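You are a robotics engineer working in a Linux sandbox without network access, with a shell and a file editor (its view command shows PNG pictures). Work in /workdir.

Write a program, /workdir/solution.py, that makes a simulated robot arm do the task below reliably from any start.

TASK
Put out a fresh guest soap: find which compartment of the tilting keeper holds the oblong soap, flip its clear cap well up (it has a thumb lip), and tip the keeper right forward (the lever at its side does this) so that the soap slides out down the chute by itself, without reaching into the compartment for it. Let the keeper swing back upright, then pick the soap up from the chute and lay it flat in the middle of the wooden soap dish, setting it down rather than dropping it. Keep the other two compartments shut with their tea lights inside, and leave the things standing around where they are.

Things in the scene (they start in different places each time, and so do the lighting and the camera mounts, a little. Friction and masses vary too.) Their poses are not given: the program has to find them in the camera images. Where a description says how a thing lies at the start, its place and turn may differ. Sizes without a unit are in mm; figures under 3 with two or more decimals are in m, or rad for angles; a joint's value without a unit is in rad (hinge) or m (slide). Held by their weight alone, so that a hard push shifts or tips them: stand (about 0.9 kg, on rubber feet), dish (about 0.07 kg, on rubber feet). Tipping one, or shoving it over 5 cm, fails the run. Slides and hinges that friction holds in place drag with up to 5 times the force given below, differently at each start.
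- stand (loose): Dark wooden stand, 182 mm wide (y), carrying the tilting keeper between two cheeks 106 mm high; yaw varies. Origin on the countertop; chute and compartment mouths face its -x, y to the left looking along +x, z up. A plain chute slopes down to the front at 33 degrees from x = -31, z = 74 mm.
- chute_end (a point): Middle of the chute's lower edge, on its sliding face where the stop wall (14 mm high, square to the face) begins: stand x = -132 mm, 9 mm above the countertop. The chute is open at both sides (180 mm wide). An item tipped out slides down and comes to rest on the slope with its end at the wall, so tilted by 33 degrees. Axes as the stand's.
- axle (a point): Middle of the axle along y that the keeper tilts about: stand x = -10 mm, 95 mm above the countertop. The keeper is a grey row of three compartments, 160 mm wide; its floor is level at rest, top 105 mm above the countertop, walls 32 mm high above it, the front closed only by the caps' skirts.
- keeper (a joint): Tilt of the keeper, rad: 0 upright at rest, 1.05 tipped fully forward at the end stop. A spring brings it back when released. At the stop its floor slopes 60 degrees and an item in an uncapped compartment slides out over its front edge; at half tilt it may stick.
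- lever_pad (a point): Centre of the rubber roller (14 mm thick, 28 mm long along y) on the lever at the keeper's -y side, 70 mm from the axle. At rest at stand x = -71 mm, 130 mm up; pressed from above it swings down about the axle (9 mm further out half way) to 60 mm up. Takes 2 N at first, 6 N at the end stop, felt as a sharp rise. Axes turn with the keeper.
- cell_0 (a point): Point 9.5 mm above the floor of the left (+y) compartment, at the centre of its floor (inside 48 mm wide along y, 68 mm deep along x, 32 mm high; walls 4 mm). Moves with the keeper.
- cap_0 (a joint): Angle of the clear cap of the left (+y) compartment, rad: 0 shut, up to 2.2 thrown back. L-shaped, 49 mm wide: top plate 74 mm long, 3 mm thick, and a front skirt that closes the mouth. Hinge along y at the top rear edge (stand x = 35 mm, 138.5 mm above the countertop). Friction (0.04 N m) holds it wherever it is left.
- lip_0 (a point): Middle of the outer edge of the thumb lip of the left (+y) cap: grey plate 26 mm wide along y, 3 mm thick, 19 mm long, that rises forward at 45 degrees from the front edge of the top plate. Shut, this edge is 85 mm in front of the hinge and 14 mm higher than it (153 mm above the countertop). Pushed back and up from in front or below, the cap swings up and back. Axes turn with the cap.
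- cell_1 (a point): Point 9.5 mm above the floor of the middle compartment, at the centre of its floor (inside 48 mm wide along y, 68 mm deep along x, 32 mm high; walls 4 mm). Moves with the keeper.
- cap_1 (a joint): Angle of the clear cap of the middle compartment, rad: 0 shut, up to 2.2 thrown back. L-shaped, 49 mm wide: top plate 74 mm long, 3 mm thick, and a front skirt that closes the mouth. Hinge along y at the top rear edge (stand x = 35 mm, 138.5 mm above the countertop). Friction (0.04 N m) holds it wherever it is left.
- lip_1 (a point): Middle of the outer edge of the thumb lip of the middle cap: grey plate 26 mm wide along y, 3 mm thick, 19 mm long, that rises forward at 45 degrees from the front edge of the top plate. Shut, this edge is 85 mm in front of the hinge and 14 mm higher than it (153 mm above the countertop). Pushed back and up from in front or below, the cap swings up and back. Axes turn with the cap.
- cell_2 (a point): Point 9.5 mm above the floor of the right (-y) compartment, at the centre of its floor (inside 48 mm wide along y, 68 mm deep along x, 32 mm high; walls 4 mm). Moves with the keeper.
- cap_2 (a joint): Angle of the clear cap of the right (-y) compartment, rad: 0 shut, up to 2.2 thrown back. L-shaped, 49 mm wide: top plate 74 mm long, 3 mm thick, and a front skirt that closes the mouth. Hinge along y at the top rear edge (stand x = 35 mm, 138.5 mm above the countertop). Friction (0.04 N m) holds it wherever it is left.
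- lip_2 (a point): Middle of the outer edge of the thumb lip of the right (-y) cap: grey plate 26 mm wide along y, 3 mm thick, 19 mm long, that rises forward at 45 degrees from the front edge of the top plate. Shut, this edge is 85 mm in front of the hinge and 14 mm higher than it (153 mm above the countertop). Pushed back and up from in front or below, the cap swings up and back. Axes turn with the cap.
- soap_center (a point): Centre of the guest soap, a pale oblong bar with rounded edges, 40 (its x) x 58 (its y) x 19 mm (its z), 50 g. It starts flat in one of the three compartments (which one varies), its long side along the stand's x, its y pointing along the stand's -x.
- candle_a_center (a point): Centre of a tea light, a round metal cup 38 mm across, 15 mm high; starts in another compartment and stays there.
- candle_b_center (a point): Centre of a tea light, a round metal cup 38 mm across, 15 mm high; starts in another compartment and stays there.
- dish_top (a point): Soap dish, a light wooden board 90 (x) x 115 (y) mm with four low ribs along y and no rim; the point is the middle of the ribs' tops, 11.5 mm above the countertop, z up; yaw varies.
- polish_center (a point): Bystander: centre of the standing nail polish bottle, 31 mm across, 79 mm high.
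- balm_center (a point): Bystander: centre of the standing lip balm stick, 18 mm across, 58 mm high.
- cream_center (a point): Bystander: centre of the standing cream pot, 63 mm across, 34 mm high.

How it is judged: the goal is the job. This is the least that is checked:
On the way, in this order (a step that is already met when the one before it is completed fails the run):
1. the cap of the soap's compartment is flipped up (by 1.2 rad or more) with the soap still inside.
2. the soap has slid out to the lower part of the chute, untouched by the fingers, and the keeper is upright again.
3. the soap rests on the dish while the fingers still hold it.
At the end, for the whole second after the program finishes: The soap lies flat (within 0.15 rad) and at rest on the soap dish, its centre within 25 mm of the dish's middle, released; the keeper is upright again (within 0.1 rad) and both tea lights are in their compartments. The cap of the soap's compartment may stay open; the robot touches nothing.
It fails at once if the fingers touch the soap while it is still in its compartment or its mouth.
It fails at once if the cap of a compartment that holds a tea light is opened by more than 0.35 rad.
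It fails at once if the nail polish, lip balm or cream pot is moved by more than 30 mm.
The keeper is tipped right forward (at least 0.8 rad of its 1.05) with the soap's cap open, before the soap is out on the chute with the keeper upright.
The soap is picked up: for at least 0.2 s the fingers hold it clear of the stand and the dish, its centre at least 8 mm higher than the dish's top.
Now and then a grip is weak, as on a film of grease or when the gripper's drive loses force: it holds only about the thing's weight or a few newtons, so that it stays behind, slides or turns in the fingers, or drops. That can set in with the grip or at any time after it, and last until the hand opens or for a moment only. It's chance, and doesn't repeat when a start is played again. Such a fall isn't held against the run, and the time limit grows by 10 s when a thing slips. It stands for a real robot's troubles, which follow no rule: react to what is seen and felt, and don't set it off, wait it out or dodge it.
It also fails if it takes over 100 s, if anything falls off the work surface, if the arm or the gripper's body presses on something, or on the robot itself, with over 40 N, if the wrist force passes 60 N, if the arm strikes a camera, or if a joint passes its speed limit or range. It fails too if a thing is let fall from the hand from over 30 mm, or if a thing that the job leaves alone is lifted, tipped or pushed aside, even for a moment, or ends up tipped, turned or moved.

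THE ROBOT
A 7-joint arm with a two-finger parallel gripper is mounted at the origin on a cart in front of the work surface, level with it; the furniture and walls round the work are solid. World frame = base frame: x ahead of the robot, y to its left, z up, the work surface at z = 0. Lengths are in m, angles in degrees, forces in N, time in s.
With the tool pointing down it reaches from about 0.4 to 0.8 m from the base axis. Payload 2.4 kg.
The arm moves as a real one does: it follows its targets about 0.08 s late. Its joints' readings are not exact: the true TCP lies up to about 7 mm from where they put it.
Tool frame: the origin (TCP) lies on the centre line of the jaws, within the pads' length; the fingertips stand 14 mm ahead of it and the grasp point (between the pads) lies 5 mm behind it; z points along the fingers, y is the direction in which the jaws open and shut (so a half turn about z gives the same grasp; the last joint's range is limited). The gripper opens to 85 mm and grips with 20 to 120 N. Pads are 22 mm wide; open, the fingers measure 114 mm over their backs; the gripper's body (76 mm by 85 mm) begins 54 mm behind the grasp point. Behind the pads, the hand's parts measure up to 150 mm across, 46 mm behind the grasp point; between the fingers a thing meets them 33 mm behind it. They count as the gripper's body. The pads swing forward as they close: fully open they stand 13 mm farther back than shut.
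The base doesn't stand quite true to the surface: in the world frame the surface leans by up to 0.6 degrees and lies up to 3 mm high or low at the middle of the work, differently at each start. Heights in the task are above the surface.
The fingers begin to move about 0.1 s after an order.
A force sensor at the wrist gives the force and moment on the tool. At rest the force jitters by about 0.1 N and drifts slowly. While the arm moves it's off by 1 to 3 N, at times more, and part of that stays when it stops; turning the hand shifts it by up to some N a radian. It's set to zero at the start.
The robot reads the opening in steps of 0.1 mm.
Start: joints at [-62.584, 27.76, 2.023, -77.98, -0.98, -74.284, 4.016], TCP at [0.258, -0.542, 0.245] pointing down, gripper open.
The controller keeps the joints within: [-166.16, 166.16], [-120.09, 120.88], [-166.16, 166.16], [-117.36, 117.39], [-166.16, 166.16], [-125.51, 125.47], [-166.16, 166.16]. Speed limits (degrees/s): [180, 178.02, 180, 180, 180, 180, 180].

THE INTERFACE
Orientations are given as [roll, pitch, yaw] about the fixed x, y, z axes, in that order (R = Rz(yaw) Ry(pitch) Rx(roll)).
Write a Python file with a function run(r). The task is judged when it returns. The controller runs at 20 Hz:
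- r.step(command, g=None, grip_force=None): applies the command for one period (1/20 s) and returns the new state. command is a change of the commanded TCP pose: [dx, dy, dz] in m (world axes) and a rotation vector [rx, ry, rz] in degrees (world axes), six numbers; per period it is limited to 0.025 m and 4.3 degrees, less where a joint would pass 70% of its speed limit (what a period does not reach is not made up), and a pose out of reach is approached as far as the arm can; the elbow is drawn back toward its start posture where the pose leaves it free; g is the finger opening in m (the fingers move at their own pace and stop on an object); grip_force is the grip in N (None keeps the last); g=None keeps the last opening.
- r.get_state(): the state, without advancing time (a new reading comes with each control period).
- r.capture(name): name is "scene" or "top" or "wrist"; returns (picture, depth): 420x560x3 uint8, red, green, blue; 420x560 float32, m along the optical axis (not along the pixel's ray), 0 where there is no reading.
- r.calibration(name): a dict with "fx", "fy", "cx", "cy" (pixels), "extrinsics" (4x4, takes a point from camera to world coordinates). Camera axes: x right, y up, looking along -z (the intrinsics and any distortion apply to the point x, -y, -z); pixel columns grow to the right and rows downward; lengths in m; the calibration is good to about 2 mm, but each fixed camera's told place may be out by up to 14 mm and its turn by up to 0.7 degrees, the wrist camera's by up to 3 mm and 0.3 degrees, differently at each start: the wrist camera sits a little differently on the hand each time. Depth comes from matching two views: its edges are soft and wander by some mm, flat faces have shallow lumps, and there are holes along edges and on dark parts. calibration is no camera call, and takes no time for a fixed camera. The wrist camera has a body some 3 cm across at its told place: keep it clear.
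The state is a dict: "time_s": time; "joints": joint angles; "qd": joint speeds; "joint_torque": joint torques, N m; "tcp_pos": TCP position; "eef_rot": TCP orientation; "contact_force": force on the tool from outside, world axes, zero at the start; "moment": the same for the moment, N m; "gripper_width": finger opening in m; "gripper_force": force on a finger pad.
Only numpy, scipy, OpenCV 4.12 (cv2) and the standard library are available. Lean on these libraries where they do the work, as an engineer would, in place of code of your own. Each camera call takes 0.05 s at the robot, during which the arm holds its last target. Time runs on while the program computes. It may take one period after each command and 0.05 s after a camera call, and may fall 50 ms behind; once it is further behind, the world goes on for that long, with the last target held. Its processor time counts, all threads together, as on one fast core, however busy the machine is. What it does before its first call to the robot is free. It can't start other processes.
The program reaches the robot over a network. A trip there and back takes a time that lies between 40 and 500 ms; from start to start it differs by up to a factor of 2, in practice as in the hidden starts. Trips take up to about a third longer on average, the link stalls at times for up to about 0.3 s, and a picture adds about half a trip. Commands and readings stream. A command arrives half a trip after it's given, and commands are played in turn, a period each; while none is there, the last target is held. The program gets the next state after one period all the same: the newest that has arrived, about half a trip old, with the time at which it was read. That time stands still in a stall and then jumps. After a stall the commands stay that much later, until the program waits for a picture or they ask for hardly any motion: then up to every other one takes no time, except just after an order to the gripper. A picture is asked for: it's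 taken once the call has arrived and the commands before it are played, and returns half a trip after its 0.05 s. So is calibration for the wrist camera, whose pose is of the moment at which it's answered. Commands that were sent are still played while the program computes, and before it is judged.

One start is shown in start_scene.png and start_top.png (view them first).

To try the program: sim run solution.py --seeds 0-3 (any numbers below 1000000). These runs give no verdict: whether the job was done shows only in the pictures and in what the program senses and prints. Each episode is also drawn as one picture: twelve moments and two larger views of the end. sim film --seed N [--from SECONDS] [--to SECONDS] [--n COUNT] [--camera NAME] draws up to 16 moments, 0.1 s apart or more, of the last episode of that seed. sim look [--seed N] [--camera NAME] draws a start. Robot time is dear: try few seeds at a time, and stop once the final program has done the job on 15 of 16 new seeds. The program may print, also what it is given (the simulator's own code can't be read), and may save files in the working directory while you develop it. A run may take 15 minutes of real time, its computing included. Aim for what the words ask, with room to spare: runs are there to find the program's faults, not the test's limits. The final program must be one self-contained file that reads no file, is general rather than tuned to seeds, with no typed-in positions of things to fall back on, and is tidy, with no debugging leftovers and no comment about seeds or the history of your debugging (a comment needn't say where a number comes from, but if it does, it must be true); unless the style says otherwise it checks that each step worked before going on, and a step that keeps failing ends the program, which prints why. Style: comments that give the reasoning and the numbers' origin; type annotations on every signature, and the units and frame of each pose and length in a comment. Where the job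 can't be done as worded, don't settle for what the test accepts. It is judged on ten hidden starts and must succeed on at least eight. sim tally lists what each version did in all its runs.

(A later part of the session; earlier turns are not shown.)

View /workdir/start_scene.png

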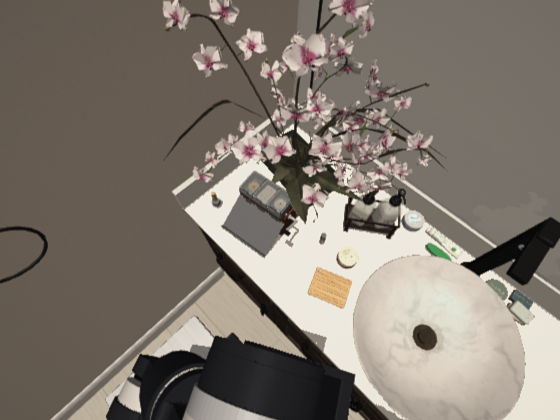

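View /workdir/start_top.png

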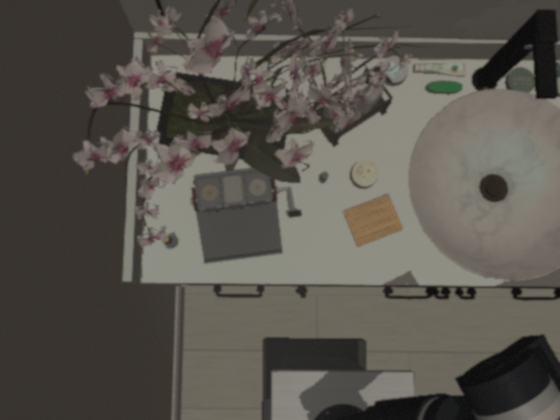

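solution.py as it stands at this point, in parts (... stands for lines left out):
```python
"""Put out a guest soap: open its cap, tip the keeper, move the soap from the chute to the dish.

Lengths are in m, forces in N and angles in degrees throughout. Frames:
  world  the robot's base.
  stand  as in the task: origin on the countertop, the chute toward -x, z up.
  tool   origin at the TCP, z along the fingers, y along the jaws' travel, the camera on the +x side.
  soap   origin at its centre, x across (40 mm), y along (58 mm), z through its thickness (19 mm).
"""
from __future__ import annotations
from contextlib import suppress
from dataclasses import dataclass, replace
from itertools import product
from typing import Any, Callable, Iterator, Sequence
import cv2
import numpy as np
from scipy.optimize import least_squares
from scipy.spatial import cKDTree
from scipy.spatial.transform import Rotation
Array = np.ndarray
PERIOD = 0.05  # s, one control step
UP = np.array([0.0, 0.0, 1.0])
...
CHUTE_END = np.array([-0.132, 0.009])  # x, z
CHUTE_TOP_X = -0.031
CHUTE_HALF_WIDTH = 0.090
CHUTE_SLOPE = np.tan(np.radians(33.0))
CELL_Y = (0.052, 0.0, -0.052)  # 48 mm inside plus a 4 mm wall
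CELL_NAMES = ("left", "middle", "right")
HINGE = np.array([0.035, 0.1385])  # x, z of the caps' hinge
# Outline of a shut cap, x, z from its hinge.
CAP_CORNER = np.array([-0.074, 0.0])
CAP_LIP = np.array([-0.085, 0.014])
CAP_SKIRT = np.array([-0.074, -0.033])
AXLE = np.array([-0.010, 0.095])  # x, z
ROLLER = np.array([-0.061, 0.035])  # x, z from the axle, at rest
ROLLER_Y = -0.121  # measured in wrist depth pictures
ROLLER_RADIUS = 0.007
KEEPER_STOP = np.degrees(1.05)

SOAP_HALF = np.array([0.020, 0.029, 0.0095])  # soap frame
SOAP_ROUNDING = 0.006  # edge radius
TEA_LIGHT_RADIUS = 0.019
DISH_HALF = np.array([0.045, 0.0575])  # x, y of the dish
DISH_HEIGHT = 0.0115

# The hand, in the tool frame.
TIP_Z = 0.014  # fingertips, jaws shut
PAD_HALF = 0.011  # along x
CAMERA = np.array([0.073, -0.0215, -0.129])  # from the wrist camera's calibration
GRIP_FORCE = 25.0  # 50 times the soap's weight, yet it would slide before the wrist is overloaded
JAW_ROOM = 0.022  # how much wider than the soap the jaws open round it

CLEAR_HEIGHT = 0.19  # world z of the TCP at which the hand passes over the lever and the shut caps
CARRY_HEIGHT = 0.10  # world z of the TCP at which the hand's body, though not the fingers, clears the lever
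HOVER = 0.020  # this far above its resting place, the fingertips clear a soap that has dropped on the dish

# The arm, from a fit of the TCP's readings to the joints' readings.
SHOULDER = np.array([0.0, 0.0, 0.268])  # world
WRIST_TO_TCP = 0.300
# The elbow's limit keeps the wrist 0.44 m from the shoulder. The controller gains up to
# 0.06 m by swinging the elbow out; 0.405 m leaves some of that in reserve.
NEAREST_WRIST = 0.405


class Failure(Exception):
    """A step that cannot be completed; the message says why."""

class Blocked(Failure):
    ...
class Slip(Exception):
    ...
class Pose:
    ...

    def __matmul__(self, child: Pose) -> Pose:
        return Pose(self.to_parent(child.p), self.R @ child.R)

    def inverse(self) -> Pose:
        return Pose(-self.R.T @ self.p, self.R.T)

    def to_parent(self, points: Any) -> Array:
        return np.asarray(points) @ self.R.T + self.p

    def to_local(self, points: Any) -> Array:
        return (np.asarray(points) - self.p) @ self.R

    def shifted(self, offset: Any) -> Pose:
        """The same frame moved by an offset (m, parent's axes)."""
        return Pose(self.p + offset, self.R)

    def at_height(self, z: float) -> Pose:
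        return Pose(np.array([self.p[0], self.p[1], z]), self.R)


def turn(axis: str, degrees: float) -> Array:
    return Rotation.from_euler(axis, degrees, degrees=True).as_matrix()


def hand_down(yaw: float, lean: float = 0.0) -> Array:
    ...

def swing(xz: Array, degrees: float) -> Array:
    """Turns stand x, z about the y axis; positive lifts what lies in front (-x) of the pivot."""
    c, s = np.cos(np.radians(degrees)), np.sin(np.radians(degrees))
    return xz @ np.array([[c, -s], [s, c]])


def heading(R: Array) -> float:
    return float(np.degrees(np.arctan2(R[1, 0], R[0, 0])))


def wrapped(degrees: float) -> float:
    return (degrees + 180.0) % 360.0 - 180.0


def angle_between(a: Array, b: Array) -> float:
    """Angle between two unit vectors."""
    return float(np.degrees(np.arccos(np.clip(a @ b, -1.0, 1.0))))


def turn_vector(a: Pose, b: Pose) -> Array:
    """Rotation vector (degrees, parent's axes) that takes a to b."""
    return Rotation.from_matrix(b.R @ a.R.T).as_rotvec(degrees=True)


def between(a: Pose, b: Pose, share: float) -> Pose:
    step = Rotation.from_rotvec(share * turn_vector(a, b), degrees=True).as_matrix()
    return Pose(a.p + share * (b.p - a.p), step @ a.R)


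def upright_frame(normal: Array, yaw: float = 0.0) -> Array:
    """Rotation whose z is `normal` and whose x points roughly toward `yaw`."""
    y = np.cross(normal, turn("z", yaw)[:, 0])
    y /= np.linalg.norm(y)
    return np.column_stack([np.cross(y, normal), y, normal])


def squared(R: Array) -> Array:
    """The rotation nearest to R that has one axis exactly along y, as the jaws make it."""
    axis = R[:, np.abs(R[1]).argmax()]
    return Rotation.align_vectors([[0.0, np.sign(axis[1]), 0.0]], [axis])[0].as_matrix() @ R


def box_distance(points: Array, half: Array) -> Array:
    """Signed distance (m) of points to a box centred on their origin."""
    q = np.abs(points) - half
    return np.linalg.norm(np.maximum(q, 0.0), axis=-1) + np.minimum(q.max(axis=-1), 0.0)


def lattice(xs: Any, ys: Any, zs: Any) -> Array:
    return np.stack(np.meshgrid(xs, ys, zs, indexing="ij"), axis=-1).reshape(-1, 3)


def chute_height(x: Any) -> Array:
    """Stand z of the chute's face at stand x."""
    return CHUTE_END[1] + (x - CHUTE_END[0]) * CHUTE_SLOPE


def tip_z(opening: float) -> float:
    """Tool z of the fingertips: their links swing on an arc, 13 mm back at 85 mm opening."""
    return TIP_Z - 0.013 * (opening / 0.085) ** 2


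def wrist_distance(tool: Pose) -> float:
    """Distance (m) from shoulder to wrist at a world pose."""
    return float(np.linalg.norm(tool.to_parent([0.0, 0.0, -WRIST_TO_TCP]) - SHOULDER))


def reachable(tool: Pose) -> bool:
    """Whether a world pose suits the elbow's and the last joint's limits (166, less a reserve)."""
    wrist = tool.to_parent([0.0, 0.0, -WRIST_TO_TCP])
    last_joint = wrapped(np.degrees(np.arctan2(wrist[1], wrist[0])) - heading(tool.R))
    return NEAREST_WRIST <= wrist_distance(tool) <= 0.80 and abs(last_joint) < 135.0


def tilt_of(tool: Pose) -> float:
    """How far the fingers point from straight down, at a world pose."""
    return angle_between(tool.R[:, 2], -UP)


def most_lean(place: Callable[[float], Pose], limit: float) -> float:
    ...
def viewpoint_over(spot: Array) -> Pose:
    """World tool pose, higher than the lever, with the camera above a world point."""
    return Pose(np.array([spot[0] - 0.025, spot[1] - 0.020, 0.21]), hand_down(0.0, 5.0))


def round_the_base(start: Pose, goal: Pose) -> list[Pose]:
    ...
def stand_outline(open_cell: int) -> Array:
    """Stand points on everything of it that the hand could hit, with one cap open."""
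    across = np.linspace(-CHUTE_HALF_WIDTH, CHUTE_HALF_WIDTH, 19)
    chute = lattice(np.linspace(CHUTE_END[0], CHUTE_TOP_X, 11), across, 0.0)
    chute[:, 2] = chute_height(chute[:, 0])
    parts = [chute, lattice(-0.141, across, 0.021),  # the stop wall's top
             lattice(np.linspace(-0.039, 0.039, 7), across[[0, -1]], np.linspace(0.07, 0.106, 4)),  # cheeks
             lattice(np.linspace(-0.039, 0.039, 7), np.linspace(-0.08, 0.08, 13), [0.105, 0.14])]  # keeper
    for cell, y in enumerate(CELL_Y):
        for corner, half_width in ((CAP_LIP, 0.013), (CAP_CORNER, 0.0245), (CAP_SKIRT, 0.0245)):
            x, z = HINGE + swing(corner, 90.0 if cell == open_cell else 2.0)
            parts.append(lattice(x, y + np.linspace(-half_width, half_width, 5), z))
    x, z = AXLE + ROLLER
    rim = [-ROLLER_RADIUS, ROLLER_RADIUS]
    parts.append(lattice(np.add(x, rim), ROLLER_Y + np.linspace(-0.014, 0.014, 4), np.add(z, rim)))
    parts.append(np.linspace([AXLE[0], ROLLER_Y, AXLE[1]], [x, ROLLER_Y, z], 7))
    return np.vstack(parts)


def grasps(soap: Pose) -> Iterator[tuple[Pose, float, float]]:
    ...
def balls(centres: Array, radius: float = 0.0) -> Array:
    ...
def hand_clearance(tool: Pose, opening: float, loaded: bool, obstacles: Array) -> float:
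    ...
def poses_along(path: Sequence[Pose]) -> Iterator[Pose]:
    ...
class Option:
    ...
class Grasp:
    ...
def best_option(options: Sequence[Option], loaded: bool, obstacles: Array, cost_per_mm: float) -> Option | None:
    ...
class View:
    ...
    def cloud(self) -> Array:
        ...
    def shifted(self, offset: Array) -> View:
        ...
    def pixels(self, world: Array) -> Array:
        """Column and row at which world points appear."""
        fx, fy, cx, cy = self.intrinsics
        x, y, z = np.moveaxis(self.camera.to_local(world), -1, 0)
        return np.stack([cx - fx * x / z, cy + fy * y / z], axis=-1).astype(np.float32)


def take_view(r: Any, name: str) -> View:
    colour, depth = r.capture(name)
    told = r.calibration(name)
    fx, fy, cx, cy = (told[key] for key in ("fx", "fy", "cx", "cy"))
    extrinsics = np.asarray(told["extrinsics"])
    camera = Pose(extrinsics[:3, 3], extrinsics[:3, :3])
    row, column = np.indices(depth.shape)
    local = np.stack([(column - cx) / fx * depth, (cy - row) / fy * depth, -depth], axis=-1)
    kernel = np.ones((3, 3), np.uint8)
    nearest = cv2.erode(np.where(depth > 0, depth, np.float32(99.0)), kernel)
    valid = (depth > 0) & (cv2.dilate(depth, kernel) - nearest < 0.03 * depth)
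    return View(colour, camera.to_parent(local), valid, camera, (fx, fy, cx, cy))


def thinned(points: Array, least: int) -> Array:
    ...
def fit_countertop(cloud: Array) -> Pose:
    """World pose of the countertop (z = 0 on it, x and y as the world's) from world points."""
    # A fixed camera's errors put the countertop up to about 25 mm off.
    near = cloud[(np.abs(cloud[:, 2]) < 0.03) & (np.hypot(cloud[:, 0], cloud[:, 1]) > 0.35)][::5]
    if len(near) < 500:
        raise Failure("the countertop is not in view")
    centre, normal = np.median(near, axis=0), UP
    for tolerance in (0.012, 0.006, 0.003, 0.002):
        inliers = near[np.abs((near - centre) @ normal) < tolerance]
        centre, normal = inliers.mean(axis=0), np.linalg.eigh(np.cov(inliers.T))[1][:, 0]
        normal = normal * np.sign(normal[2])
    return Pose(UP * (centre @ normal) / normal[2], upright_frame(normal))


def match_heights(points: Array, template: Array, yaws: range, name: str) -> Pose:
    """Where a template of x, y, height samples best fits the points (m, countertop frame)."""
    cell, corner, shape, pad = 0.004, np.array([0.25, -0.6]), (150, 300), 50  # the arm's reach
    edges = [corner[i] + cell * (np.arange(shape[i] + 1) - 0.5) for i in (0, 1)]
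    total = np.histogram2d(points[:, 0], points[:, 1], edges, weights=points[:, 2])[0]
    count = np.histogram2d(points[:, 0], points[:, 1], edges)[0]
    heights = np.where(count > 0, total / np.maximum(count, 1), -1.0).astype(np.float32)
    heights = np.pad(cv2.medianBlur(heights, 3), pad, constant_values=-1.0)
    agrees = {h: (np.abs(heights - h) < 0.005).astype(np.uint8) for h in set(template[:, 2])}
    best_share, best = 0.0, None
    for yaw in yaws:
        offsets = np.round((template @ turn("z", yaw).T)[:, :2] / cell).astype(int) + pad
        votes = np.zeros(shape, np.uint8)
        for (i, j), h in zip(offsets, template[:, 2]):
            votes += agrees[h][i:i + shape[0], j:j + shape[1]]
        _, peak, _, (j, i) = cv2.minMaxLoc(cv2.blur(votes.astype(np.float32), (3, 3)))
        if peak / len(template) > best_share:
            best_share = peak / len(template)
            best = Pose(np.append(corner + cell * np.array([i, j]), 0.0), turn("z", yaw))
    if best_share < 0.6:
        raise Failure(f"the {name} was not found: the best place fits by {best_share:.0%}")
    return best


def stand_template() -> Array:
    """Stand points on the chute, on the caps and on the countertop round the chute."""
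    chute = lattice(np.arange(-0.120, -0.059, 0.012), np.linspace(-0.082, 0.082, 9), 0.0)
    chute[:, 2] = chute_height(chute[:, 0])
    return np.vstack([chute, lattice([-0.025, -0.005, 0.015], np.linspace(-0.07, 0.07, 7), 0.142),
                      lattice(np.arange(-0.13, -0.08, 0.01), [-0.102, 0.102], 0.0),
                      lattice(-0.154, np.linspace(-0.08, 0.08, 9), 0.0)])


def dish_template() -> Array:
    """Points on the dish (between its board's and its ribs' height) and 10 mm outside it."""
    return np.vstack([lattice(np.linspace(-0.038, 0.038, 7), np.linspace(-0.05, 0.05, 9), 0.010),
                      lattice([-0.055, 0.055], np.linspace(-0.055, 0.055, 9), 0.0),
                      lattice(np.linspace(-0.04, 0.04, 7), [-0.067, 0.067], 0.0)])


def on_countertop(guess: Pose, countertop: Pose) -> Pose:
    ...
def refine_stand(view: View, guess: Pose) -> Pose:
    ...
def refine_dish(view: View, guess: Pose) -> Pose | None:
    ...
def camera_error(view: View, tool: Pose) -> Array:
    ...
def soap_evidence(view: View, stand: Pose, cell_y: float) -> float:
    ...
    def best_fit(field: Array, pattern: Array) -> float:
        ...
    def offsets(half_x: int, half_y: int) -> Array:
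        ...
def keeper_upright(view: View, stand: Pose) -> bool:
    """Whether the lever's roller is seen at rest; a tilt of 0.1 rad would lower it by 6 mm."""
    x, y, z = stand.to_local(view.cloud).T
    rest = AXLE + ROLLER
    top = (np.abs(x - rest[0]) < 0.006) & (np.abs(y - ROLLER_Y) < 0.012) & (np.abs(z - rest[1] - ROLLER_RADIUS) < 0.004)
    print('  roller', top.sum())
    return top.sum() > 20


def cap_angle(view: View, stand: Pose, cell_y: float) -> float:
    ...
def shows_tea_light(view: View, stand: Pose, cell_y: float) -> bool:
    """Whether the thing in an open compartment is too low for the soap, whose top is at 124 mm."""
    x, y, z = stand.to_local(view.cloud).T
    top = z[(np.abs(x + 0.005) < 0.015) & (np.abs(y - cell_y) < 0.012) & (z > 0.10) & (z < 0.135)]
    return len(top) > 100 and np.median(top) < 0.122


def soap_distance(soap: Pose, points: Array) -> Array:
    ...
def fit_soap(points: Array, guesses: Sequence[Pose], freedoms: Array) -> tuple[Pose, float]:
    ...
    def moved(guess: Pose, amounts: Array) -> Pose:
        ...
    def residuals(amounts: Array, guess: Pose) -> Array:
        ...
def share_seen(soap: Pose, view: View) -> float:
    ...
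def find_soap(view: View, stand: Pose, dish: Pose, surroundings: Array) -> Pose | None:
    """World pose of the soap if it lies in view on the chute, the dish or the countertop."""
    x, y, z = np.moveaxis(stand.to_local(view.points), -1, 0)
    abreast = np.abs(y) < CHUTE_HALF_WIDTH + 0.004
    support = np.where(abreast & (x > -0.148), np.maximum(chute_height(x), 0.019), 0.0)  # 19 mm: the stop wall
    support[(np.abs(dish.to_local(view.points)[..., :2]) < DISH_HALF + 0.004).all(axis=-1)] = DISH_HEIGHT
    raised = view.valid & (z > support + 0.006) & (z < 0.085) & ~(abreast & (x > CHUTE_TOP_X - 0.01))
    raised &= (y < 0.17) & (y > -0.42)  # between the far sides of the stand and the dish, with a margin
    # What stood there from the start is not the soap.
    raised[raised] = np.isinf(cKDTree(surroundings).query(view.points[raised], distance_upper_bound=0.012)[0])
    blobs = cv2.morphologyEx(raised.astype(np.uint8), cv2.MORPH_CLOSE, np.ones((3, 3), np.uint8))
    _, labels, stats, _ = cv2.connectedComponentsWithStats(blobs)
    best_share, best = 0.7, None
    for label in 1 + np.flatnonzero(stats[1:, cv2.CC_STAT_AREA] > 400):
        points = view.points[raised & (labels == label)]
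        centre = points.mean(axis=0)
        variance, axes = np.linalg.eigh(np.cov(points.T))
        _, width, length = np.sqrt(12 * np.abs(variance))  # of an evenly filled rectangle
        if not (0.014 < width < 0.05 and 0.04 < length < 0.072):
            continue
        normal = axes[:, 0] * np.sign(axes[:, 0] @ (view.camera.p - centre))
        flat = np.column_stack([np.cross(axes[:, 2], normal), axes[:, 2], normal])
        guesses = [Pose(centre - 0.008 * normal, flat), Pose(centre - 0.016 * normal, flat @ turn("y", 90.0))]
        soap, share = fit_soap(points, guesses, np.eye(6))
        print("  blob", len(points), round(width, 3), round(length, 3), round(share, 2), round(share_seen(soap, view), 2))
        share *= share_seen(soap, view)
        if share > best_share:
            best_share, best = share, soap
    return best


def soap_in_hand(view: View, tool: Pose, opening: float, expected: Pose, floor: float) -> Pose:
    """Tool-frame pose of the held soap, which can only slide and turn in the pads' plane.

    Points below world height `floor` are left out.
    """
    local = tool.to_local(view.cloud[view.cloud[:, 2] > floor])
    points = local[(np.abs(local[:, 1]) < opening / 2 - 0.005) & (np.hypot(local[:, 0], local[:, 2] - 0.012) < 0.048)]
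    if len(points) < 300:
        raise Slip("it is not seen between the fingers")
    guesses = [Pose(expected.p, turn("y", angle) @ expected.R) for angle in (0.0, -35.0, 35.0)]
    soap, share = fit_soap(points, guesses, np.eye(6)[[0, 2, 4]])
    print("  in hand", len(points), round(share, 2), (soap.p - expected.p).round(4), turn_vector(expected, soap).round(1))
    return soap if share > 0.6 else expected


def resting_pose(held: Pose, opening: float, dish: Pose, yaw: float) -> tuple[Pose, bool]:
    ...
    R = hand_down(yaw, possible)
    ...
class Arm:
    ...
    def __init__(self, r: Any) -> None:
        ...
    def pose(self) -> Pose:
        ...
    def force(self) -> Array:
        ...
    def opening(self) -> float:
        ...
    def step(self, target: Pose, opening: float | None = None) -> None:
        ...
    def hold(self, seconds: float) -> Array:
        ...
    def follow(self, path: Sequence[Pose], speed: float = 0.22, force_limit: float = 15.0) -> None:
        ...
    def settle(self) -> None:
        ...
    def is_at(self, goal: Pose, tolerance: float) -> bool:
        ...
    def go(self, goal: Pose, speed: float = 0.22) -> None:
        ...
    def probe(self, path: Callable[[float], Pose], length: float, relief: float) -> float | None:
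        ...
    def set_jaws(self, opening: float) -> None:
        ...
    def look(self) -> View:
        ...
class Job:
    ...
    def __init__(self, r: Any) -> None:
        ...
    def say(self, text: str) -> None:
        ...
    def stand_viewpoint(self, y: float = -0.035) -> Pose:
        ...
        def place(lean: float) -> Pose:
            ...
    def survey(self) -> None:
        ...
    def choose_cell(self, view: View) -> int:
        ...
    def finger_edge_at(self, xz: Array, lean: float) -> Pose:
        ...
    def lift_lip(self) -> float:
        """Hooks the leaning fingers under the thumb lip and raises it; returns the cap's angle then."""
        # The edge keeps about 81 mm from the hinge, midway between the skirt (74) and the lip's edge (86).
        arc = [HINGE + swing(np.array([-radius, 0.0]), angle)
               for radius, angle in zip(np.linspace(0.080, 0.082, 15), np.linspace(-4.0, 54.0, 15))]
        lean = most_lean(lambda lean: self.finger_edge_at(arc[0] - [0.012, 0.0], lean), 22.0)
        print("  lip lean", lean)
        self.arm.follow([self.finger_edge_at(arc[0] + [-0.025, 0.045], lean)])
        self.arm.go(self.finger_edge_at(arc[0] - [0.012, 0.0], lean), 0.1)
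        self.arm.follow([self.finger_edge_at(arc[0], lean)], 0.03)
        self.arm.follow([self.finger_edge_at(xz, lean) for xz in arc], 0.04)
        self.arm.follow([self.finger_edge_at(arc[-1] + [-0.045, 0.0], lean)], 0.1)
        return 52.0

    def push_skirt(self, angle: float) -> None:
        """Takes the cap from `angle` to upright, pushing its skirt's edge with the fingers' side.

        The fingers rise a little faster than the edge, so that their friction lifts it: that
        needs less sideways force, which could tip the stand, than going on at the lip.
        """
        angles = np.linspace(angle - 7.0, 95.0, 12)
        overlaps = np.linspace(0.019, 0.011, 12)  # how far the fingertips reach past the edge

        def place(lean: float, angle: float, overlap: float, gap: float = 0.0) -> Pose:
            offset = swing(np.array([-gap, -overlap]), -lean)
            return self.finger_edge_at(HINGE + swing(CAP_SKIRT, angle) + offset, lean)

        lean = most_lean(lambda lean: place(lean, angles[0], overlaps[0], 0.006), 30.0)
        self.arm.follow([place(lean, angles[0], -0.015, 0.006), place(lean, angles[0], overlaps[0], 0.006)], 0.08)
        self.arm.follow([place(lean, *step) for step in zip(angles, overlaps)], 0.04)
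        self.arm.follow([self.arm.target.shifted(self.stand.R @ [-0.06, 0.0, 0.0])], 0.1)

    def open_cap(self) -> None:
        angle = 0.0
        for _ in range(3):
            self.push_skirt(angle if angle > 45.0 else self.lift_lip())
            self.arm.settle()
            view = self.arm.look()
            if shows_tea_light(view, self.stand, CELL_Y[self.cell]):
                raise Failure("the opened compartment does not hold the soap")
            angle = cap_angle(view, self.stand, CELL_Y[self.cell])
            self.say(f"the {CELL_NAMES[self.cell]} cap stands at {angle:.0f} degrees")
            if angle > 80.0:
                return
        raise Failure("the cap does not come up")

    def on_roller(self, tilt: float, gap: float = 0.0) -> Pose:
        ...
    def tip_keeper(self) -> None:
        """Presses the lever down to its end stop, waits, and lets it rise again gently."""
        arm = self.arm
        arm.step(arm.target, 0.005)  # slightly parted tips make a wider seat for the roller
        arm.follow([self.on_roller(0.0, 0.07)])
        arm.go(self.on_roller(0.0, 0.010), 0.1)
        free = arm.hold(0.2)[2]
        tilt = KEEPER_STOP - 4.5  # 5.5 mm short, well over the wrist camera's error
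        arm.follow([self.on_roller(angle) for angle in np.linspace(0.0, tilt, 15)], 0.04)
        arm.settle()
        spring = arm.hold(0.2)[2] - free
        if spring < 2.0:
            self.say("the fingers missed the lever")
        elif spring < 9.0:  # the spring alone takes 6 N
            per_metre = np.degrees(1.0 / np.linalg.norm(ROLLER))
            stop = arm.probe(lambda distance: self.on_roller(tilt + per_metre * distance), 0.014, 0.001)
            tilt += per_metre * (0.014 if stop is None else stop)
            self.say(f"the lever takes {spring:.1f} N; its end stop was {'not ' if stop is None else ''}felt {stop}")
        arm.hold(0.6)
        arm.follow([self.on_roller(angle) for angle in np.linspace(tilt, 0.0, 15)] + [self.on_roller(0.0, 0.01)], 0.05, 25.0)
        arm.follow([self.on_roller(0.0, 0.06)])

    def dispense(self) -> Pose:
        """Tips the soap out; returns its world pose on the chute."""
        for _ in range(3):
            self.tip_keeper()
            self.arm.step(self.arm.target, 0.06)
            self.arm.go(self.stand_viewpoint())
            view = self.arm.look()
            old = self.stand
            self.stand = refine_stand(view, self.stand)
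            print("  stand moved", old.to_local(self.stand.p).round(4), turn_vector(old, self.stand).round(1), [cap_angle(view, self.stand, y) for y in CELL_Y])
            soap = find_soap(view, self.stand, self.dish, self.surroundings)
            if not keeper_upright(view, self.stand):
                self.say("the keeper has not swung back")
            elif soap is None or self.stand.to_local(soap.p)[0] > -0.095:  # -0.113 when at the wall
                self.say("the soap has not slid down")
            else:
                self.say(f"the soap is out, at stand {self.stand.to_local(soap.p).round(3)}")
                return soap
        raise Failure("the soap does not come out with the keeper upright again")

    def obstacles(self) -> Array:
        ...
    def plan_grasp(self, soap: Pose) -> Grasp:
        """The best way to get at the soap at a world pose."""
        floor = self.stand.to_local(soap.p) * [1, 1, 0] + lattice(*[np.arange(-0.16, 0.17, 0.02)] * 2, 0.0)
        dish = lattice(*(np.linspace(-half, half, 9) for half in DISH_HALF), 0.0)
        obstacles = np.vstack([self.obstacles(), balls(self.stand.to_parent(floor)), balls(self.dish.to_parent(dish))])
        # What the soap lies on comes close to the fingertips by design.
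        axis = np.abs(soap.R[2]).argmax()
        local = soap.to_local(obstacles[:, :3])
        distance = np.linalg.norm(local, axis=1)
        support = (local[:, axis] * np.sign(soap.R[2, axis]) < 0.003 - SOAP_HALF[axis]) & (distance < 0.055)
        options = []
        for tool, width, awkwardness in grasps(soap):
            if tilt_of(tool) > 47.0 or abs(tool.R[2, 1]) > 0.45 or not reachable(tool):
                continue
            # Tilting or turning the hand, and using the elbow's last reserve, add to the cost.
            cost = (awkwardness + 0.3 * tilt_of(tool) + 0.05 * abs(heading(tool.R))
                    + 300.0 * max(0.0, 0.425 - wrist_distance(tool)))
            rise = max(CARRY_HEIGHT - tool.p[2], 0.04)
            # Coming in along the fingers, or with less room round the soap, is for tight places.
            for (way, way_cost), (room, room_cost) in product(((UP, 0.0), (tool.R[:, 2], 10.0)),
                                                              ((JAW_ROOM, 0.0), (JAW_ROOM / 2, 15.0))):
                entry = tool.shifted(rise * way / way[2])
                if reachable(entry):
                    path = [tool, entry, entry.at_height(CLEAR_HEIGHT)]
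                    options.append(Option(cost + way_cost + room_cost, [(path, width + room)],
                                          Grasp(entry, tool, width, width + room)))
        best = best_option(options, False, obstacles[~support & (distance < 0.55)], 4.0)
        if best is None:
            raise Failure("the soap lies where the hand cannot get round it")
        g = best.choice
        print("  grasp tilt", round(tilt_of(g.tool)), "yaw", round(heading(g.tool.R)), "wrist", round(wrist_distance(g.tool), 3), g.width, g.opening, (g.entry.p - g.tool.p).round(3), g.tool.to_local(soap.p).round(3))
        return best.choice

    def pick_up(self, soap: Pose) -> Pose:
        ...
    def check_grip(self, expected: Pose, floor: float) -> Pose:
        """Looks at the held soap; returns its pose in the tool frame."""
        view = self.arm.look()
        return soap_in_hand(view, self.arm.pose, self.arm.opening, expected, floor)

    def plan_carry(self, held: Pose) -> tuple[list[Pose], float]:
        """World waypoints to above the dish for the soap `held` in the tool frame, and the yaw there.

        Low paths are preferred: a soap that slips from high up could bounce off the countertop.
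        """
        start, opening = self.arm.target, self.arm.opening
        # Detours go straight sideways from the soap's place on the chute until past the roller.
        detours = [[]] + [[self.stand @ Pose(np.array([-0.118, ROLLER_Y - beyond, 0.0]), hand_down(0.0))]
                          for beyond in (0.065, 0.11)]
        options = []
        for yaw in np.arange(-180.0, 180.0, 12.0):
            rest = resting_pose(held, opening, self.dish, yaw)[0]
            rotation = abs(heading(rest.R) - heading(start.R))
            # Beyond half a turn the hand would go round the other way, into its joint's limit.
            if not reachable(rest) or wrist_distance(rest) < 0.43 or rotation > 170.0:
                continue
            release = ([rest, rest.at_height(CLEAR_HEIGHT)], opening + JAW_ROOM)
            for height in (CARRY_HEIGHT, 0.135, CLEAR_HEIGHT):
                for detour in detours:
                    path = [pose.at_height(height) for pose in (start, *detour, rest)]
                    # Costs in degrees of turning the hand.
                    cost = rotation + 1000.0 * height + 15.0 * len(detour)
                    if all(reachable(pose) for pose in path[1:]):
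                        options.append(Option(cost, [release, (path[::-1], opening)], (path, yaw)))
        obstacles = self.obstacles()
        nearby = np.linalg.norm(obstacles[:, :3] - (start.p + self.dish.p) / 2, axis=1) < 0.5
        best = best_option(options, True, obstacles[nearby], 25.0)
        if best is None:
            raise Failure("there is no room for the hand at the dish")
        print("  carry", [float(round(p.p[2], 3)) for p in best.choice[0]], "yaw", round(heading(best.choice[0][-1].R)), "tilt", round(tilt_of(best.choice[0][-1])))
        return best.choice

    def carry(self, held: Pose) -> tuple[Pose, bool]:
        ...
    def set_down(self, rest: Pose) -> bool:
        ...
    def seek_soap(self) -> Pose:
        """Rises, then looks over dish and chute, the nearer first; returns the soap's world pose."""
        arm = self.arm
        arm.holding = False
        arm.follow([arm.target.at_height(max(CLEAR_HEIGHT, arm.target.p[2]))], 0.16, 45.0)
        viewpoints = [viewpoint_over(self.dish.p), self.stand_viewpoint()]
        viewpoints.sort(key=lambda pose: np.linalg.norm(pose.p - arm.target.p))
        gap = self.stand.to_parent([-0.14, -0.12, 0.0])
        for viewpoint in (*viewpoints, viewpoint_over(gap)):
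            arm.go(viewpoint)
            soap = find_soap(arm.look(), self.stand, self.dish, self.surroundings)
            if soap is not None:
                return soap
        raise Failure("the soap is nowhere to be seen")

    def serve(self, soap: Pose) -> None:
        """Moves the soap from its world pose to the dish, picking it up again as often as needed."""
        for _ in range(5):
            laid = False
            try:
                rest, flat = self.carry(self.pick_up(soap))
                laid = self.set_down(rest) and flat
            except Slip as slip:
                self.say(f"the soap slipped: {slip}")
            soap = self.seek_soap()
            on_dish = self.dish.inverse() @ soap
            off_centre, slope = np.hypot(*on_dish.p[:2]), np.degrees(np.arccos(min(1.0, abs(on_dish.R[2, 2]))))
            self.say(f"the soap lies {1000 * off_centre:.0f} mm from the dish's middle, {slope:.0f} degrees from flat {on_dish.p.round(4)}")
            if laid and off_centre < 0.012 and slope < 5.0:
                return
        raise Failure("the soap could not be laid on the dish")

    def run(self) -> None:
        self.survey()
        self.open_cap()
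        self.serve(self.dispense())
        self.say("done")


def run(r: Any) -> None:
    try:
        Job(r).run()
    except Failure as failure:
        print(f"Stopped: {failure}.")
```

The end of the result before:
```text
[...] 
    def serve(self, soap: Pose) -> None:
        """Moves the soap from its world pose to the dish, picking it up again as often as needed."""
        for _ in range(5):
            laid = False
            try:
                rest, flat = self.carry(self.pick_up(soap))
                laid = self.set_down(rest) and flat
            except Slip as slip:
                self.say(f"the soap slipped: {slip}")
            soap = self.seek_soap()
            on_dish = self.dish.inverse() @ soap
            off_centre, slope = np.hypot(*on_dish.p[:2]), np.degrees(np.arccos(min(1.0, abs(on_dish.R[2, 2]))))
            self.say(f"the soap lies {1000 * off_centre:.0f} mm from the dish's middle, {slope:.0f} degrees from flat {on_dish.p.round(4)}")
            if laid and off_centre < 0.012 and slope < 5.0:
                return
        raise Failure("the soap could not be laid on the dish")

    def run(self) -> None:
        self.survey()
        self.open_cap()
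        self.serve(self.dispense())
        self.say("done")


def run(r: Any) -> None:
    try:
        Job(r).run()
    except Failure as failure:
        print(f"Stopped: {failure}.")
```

```bash
cd /workdir; python3 - <<'E'
import re
s=open('solution.py').read()
def rep(a,b):
    global s
    assert s.count(a)==1,a
    s=s.replace(a,b)
def span(a,b,new):
    global s
    i=s.index(a);j=s.index(b,i);s=s[:i]+new+s[j:]
s=re.sub(r'''\n *print\(["']  [^\n]*''','',s)
rep("            br = room\n","");rep("        g = best.choice\n","");rep("            old = self.stand\n","")
rep('''felt {stop}")''','''felt")''');rep(" from flat {on_dish.p.round(4)}"," from flat")
rep("[-0.14, -0.12, 0.0]","[-0.10, ROLLER_Y, 0.0]")
rep('''Lengths are in m, forces''','''The top camera finds stand and dish roughly; the wrist camera measures everything that is touched.
The chute is too near the robot for the hand to meet it squarely, so the soap is gripped at a
slant, measured in the hand, and laid down with the hand tilted by that slant.

Lengths are in m, forces''')
rep("CAP_SKIRT = np.array([-0.074, -0.033])","CAP_SKIRT = np.array([-0.074, -0.033])  # reaches down to the keeper's floor")
rep("SOAP_ROUNDING = 0.006  # edge radius","SOAP_ROUNDING = 0.006  # the edge radius that fits its depth pictures best")
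rep("SOAP_HALF = np","# Sizes of the other things, also from the description.\nSOAP_HALF = np")
rep("# The hand, in the tool frame.","# The hand, in the tool frame, from the description.")
rep("# from the wrist camera's calibration","# the wrist camera, from its calibration")
rep("# 50 times the soap's weight, yet it would slide before the wrist is overloaded","# 50 times the soap's weight; the gripper's low end, to spare the soap")
rep("# The arm, from a fit of the TCP's readings to the joints' readings.","# The arm, from a fit of its kinematics to the readings of joints and TCP.")
rep("# 0.06 m by swinging the elbow out;","# about 0.06 m by swinging the elbow out;")
rep('''    def to_parent(self, points: Any) -> Array:
''','''    def to_parent(self, points: Any) -> Array:
        """Points (m) of this frame, in the parent frame."""
''')
rep('''    def to_local(self, points: Any) -> Array:
''','''    def to_local(self, points: Any) -> Array:
        """Points (m) of the parent frame, in this frame."""
''')
rep('''    def at_height(self, z: float) -> Pose:
''','''    def at_height(self, z: float) -> Pose:
        """The same frame moved to the parent's height `z` (m)."""
''')
rep('''def heading(R: Array) -> float:
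''','''def heading(R: Array) -> float:
    """Yaw of a rotation's x axis."""
''')
span("def angle_between(","def turn_vector","")
rep("    return angle_between(tool.R[:, 2], -UP)","    return float(np.degrees(np.arccos(np.clip(-tool.R[2, 2], -1.0, 1.0))))")
rep('''def between(a: Pose, b: Pose, share: float) -> Pose:
''','''def between(a: Pose, b: Pose, share: float) -> Pose:
    """The pose a share of the way from a to b, in their common parent frame."""
''')
span("def upright_frame(","def squared","")
rep('''    return Pose(UP * (centre @ normal) / normal[2], upright_frame(normal))''','''    return Pose(UP * (centre @ normal) / normal[2], Rotation.align_vectors([normal], [UP])[0].as_matrix())''')
rep('''def lattice(xs: Any, ys: Any, zs: Any) -> Array:
''','''def lattice(xs: Any, ys: Any, zs: Any) -> Array:
    """Every combination of the coordinates, as rows."""
''')
rep('''def wrist_distance(''','''# ---------------------------------------------------------------- reach and clearance

def wrist_distance(''')
rep('''    return tool.to_parent''','') if False else None
rep('''    """Whether a world pose suits the elbow's and the last joint's limits (166, less a reserve)."""''','''    """Whether a world pose is within the arm's reach and its last joint's 166 degrees, less a reserve."""''')
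rep('''    """World tool pose, higher than the lever, with the camera above a world point."""''','''    """World tool pose, higher than the lever, with the camera roughly above a world point."""''')
rep('''    """Stand points on everything of it that the hand could hit, with one cap open."""''','''    """Points (m, stand frame) on every part of the stand that the hand could hit, with one cap open."""''')
rep('''    """Where a template of x, y, height samples best fits the points (m, countertop frame)."""
    cell, corner, shape, pad = 0.004, np.array([0.25, -0.6]), (150, 300), 50  # the arm's reach''','''    """Where a template of x, y, height samples best fits the points (m, countertop frame)."""
    # A height map of 4 mm cells over the work area, x from 0.25 to 0.85 and y within 0.6.
    cell, corner, shape, pad = 0.004, np.array([0.25, -0.6]), (150, 300), 50''')
rep("    if best_share < 0.6:","    if best_share < 0.6:  # the true place fits by 0.8 or more")
rep('''    """Stand points on the chute, on the caps''','''    """Points (m, stand frame) on the chute, on the caps''')
rep('''    """Points on the dish (between its board's and its ribs' height) and 10 mm outside it."""''','''    """Points (m, from its foot) on the dish, between its board's and its ribs' height, and 10 mm outside it."""''')
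rep('''def take_view(r: Any, name: str) -> View:
''','''def take_view(r: Any, name: str) -> View:
    """Takes a picture with the named camera and places it in the world."""
''')
rep("    valid = (depth > 0) &","    # A step of 3% of the depth within three pixels is an edge, not a face.\n    valid = (depth > 0) &")
rep('''    top = (np.abs(x - rest[0]) < 0.006) & (np.abs(y - ROLLER_Y) < 0.012) & (np.abs(z - rest[1] - ROLLER_RADIUS) < 0.004)
    return top.sum() > 20''','''    over = (np.abs(x - rest[0]) < 0.006) & (np.abs(y - ROLLER_Y) < 0.012)
    return np.sum(over & (np.abs(z - rest[1] - ROLLER_RADIUS) < 0.004)) > 20  # it shows some 500 points''')
rep('''is too low for the soap, whose top is at 124 mm."""''','''has a tea light's height (top at 120 mm, the soap's at 124)."""''')
rep("    support = np.where(abreast & (x > -0.148), np.maximum(chute_height(x), 0.019), 0.0)  # 19 mm: the stop wall","    # Stand z of what it could lie on; the stop wall reaches out to x = -0.145 and up to 0.02.\n    support = np.where(abreast & (x > -0.148), np.maximum(chute_height(x), 0.019), 0.0)")
rep("    raised &= (y < 0.17) & (y > -0.42)  # between the far sides of the stand and the dish, with a margin","    # A soap that slips falls somewhere between the chute and the dish.\n    dish_y = stand.to_local(dish.p)[1]\n    raised &= (y > min(dish_y, -0.05) - 0.15) & (y < max(dish_y, 0.05) + 0.15)")
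rep("        guesses = [Pose(centre - 0.008 * normal, flat), Pose(centre - 0.016 * normal, flat @ turn(\"y\", 90.0))]","        # It shows the camera its broad face or, lying on its side, its narrow one.\n        guesses = [Pose(centre - 0.008 * normal, flat), Pose(centre - 0.016 * normal, flat @ turn(\"y\", 90.0))]")
rep('''    points = local[(np.abs(local[:, 1]) < opening / 2 - 0.005) & (np.hypot(local[:, 0], local[:, 2] - 0.012) < 0.048)]
    if len(points) < 300:''','''    between_pads = np.abs(local[:, 1]) < opening / 2 - 0.005
    points = local[between_pads & (np.hypot(local[:, 0], local[:, 2] - 0.012) < 0.048)]
    if len(points) < 300:  # a held soap shows over 6000''')
rep("    Points below world height `floor` are left out.","    `expected` is a tool-frame pose too. Points below world height `floor` (m) are left out.")
rep('''        arm.follow([self.on_roller(angle) for angle in np.linspace(tilt, 0.0, 15)] + [self.on_roller(0.0, 0.01)], 0.05, 25.0)
''','''        back = [self.on_roller(angle) for angle in np.linspace(tilt, 0.0, 15)]
        arm.follow([*back, self.on_roller(0.0, 0.01)], 0.05, 25.0)
''')
rep("        arm.hold(0.6)\n","        arm.hold(0.6)  # time for the soap to leave\n")
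rep("            self.arm.step(self.arm.target, 0.06)\n","            self.arm.step(self.arm.target, 0.06)  # parted fingers leave the chute's end in view\n")
rep('''    def open_cap(self) -> None:
''','''    def open_cap(self) -> None:
        """Flips the soap's cap upright, well past the 69 degrees (1.2 rad) that are needed."""
''')
rep("            self.push_skirt(angle if","            # From about 45 degrees on the skirt's edge is high enough to be pushed.\n            self.push_skirt(angle if")
rep("        return 52.0\n","        return 52.0  # the fingertips' edge lies about 2 degrees above the top plate\n")
rep('''            offset = swing(np.array([-gap''','''            """World tool pose with the fingers' side `gap` (m) before the skirt's edge."""
            offset = swing(np.array([-gap''')
rep("        self.arm.follow([self.arm.target.shifted(self.stand.R @ [-0.06, 0.0, 0.0])], 0.1)","        # 60 mm back, the camera sees both the cap and the compartment.\n        self.arm.follow([self.arm.target.shifted(self.stand.R @ [-0.06, 0.0, 0.0])], 0.1)")
rep('''            if tilt_of(tool) > 47.0 or''','''            # Beyond 47 degrees the body nears the countertop; the jaws have to be roughly level.
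            if tilt_of(tool) > 47.0 or''')
rep('''        """Looks at the held soap; returns its pose in the tool frame."""''','''        """Looks at the held soap, above world height `floor` (m); returns its pose in the tool frame."""''')
rep('''            # Beyond half a turn the hand would go round the other way, into its joint's limit.''','''            # The wrist stays where the elbow hardly has to swing. Beyond half a turn the hand
            # would go round the other way, into its joint's limit.''')
rep('''            self.say(f"the soap lies {1000''','''            self.say(f"the soap lies {1000''')
rep("            if laid and off_centre < 0.012","            # About half of what the task allows; a soap that fell onto the dish is laid down anew.\n            if laid and off_centre < 0.012")
rep("        gap = self.stand.to_parent(","        under_lever = self.stand.to_parent(");rep("viewpoint_over(gap)","viewpoint_over(under_lever)")
rep("def run(r: Any) -> None:\n    try:",'def run(r: Any) -> None:\n    """Entry point: does the job with the robot `r`, or prints why it stopped."""\n    try:')
open('solution.py','w').write(s)
E
awk 'length>120{print FILENAME":"NR": "length}' solution.py; grep -n "print" solution.py; sed -n '/^class Arm/,/def push_skirt/p' solution.py
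```

```text
798:        print(f"{self.arm.state['time_s']:5.1f} s  {text}")
1136:    """Entry point: does the job with the robot `r`, or prints why it stopped."""
1140:        print(f"Stopped: {failure}.")
class Arm:
    """Streams world poses to the controller, whose commands are changes of its target."""

    def __init__(self, r: Any) -> None:
        self.r = r
        self.state = r.get_state()
        self.target = self.pose
        self.camera_error = np.zeros(3)  # m, tool frame
        self.holding = False  # while set, every step watches the grip

    @property
    def pose(self) -> Pose:
        rotation = Rotation.from_euler("xyz", self.state["eef_rot"], degrees=True)
        return Pose(np.array(self.state["tcp_pos"]), rotation.as_matrix())

    @property
    def force(self) -> Array:
        return np.array(self.state["contact_force"])

    @property
    def opening(self) -> float:
        return float(self.state["gripper_width"])

    def step(self, target: Pose, opening: float | None = None) -> None:
        command = np.concatenate([target.p - self.target.p, turn_vector(self.target, target)])
        self.state = self.r.step(command, opening, GRIP_FORCE)
        self.target = target
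        if self.holding and self.opening < 0.015:  # less than the soap's thinnest side
            self.holding = False
            raise Slip("the fingers have closed on nothing")

    def hold(self, seconds: float) -> Array:
        """Stays put; returns the mean force (world) of the last 0.2 s."""
        forces = []
        for _ in range(round(seconds / PERIOD)):
            self.step(self.target)
            forces.append(self.force)
        return np.mean(forces[-4:], axis=0)

    def follow(self, path: Sequence[Pose], speed: float = 0.22, force_limit: float = 15.0) -> None:
        """One smooth stroke through world poses at a mean `speed` (m/s) and at most 50 degrees/s."""
        path = [self.target, *path]
        times = np.cumsum([0.0] + [
            max(np.linalg.norm(b.p - a.p) / speed, np.linalg.norm(turn_vector(a, b)) / 50.0, 1e-6)
            for a, b in zip(path, path[1:])])
        steps = max(int(np.ceil(times[-1] / PERIOD)), 8)
        before = self.force
        for share in np.arange(1, steps + 1) / steps:
            place = np.interp(times[-1] * share ** 2 * (3.0 - 2.0 * share), times, range(len(path)))
            index = min(int(place), len(path) - 2)
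            self.step(between(path[index], path[index + 1], place - index))
            if np.linalg.norm(self.force - before) > force_limit:
                self.step(self.pose)  # takes back what was ordered beyond the contact
                raise Blocked(f"the hand met something near {self.pose.p.round(3)}")

    def settle(self) -> None:
        """Waits until the readings, which come late, show the arm at rest."""
        still = 0
        for count in range(40):
            last = self.state["time_s"]
            self.step(self.target)
            if self.state["time_s"] > last:
                # Far from the target, rest may only mean that the commands are still on their way.
                arrived = np.linalg.norm(self.pose.p - self.target.p) < 0.003 or count > 20
                recent = np.abs(self.state["qd"]).max() < 6.0
                still = still + 1 if arrived and recent else 0
            if still >= 3:
                return

    def is_at(self, goal: Pose, tolerance: float) -> bool:
        """Whether the TCP reads within `tolerance` (m) and a degree of a world pose."""
        return np.linalg.norm(self.pose.p - goal.p) < tolerance and np.linalg.norm(turn_vector(self.pose, goal)) < 1.0

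    def go(self, goal: Pose, speed: float = 0.22) -> None:
        """A move in free space to a world pose, ending at rest; makes up what the controller left out."""
        for _ in range(3):
            self.follow([goal], speed)
            self.settle()
            if not self.is_at(goal, 0.002):
                self.hold(0.3)
            if self.is_at(goal, 0.002):
                return
            self.target = self.pose
        if not self.is_at(goal, 0.005):
            raise Failure(f"the arm cannot reach {goal.p.round(3)}")

    def probe(self, path: Callable[[float], Pose], length: float, relief: float) -> float | None:
        """Creeps down along path(distance in m) to a firm contact and backs off by `relief` (m).

        Returns the distance at which it ends up, or None if nothing was felt.

        The arm goes on for about 0.4 s before it hears of a contact, and it is some 10 N/mm
        stiff (measured at the lever's stop): at 2 mm/s that makes 8 N.
        """
        base = self.hold(0.2)[2]
        for distance in np.append(np.arange(0.0, length, 0.002 * PERIOD), [length] * 8):
            self.step(path(distance))
            if self.force[2] - base > 1.5:
                self.step(path(distance - relief))
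                return distance - relief
        return None

    def set_jaws(self, opening: float) -> None:
        """Orders an opening (m) and waits until the fingers are there or have stopped."""
        self.step(self.target, opening)
        start, readings = self.opening, {}
        for _ in range(50):
            self.step(self.target)
            readings[self.state["time_s"]] = self.opening
            recent = list(readings.values())[-4:]
            stopped = len(recent) == 4 and np.ptp(recent) < 0.0004 and abs(self.opening - start) > 0.002
            if stopped or abs(self.opening - opening) < 0.001:
                return

    def look(self) -> View:
        view = take_view(self.r, "wrist").shifted(-self.target.R @ self.camera_error)
        self.step(self.target)
        return view


# ---------------------------------------------------------------- the job

class Job:
    """The steps of the task, and what is known of the scene (world poses)."""

    def __init__(self, r: Any) -> None:
        self.arm = Arm(r)
        self.stand = self.dish = Pose(np.zeros(3), np.eye(3))
        self.surroundings = np.empty((0, 3))  # world points of what stands on the countertop
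        self.cell = 0

    def say(self, text: str) -> None:
        print(f"{self.arm.state['time_s']:5.1f} s  {text}")

    def stand_viewpoint(self, y: float = -0.035) -> Pose:
        """World tool pose, at stand `y`, from which the camera sees chute, lever and compartments."""
        def place(lean: float) -> Pose:
            return self.stand @ Pose(np.array([-0.135, y, 0.225]), hand_down(0.0, lean))
        return place(most_lean(place, 15.0))

    def survey(self) -> None:
        """Finds stand and dish from above, then measures them from close by."""
        arm = self.arm
        arm.step(arm.target, 0.0)
        top = take_view(arm.r, "top").cloud
        top = fit_countertop(top).to_local(top)
        # The chute has to face the robot, roughly, for the lips to be within its reach.
        self.stand = rough_stand = match_heights(top, stand_template(), range(-60, 61, 3), "stand")
        rough_dish = match_heights(top, dish_template(), range(-90, 90, 6), "dish")

        arm.follow(round_the_base(arm.target, viewpoint_over(rough_dish.p)), 0.26)
        arm.settle()
        view = arm.look()
        arm.camera_error = camera_error(view, arm.pose)
        view = view.shifted(-arm.pose.R @ arm.camera_error)
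        dish = refine_dish(view, rough_dish)
        close = view.cloud[arm.pose.to_local(view.cloud)[:, 2] > 0.05]  # without the hand itself

        arm.go(self.stand_viewpoint())
        view = arm.look()
        self.stand = refine_stand(view, self.stand)
        # The stand, seen by both cameras, ties the top picture to the wrist camera's frame.
        from_top = self.stand @ rough_stand.inverse()
        self.dish = dish or from_top @ rough_dish.at_height(DISH_HEIGHT)
        self.say(f"stand at {self.stand.p.round(3)}, yaw {heading(self.stand.R):.0f}; dish at {self.dish.p.round(3)}")

        seen = np.vstack([thinned(close, 25), thinned(from_top.to_parent(top), 4)])  # a sixth of a filled cube
        x, y, z = self.stand.to_local(seen).T
        of_stand = (np.abs(x + 0.05) < 0.11) & (np.abs(y + 0.023) < 0.127) & (z < 0.17)
        of_dish = (np.abs(self.dish.to_local(seen)) < np.append(DISH_HALF + 0.005, 0.03)).all(axis=1)
        of_robot = seen[:, 0] < 0.3
        nearby = (z > 0.022) & (z < 0.5) & (np.hypot(x, y) < 0.65)
        self.surroundings = seen[nearby & ~of_stand & ~of_dish & ~of_robot]
        self.cell = self.choose_cell(view)

    def choose_cell(self, view: View) -> int:
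        """Index of the soap's compartment; takes more pictures from other angles when in doubt."""
        scores = []
        for y in (0.03, -0.09, None):
            scores.append([soap_evidence(view, self.stand, cell_y) for cell_y in CELL_Y])
            mean = np.mean(scores, axis=0)
            self.say(f"evidence for soap, left to right: {mean.round(2)}")
            second, first = np.sort(mean)[-2:]
            # A clear view gives a lead of 0.7 or more. With all the views in, a smaller one will do.
            if first - second > (0.15 if y is None else 0.4):
                return int(mean.argmax())
            if y is not None:
                self.arm.go(self.stand_viewpoint(y))
                view = self.arm.look()
        raise Failure("it cannot be told which compartment holds the soap")

    def finger_edge_at(self, xz: Array, lean: float) -> Pose:
        """World pose that puts the shut fingertips' leading edge at stand x, z before the soap's cap."""
        R = hand_down(0.0, lean)
        return self.stand @ Pose(np.array([xz[0], CELL_Y[self.cell], xz[1]]) - R @ [PAD_HALF, 0.0, TIP_Z], R)

    def lift_lip(self) -> float:
        """Hooks the leaning fingers under the thumb lip and raises it; returns the cap's angle then."""
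        # The edge keeps about 81 mm from the hinge, midway between the skirt (74) and the lip's edge (86).
        arc = [HINGE + swing(np.array([-radius, 0.0]), angle)
               for radius, angle in zip(np.linspace(0.080, 0.082, 15), np.linspace(-4.0, 54.0, 15))]
        lean = most_lean(lambda lean: self.finger_edge_at(arc[0] - [0.012, 0.0], lean), 22.0)
        self.arm.follow([self.finger_edge_at(arc[0] + [-0.025, 0.045], lean)])
        self.arm.go(self.finger_edge_at(arc[0] - [0.012, 0.0], lean), 0.1)
        self.arm.follow([self.finger_edge_at(arc[0], lean)], 0.03)
        self.arm.follow([self.finger_edge_at(xz, lean) for xz in arc], 0.04)
        self.arm.follow([self.finger_edge_at(arc[-1] + [-0.045, 0.0], lean)], 0.1)
        return 52.0  # the fingertips' edge lies about 2 degrees above the top plate

    def push_skirt(self, angle: float) -> None:
```

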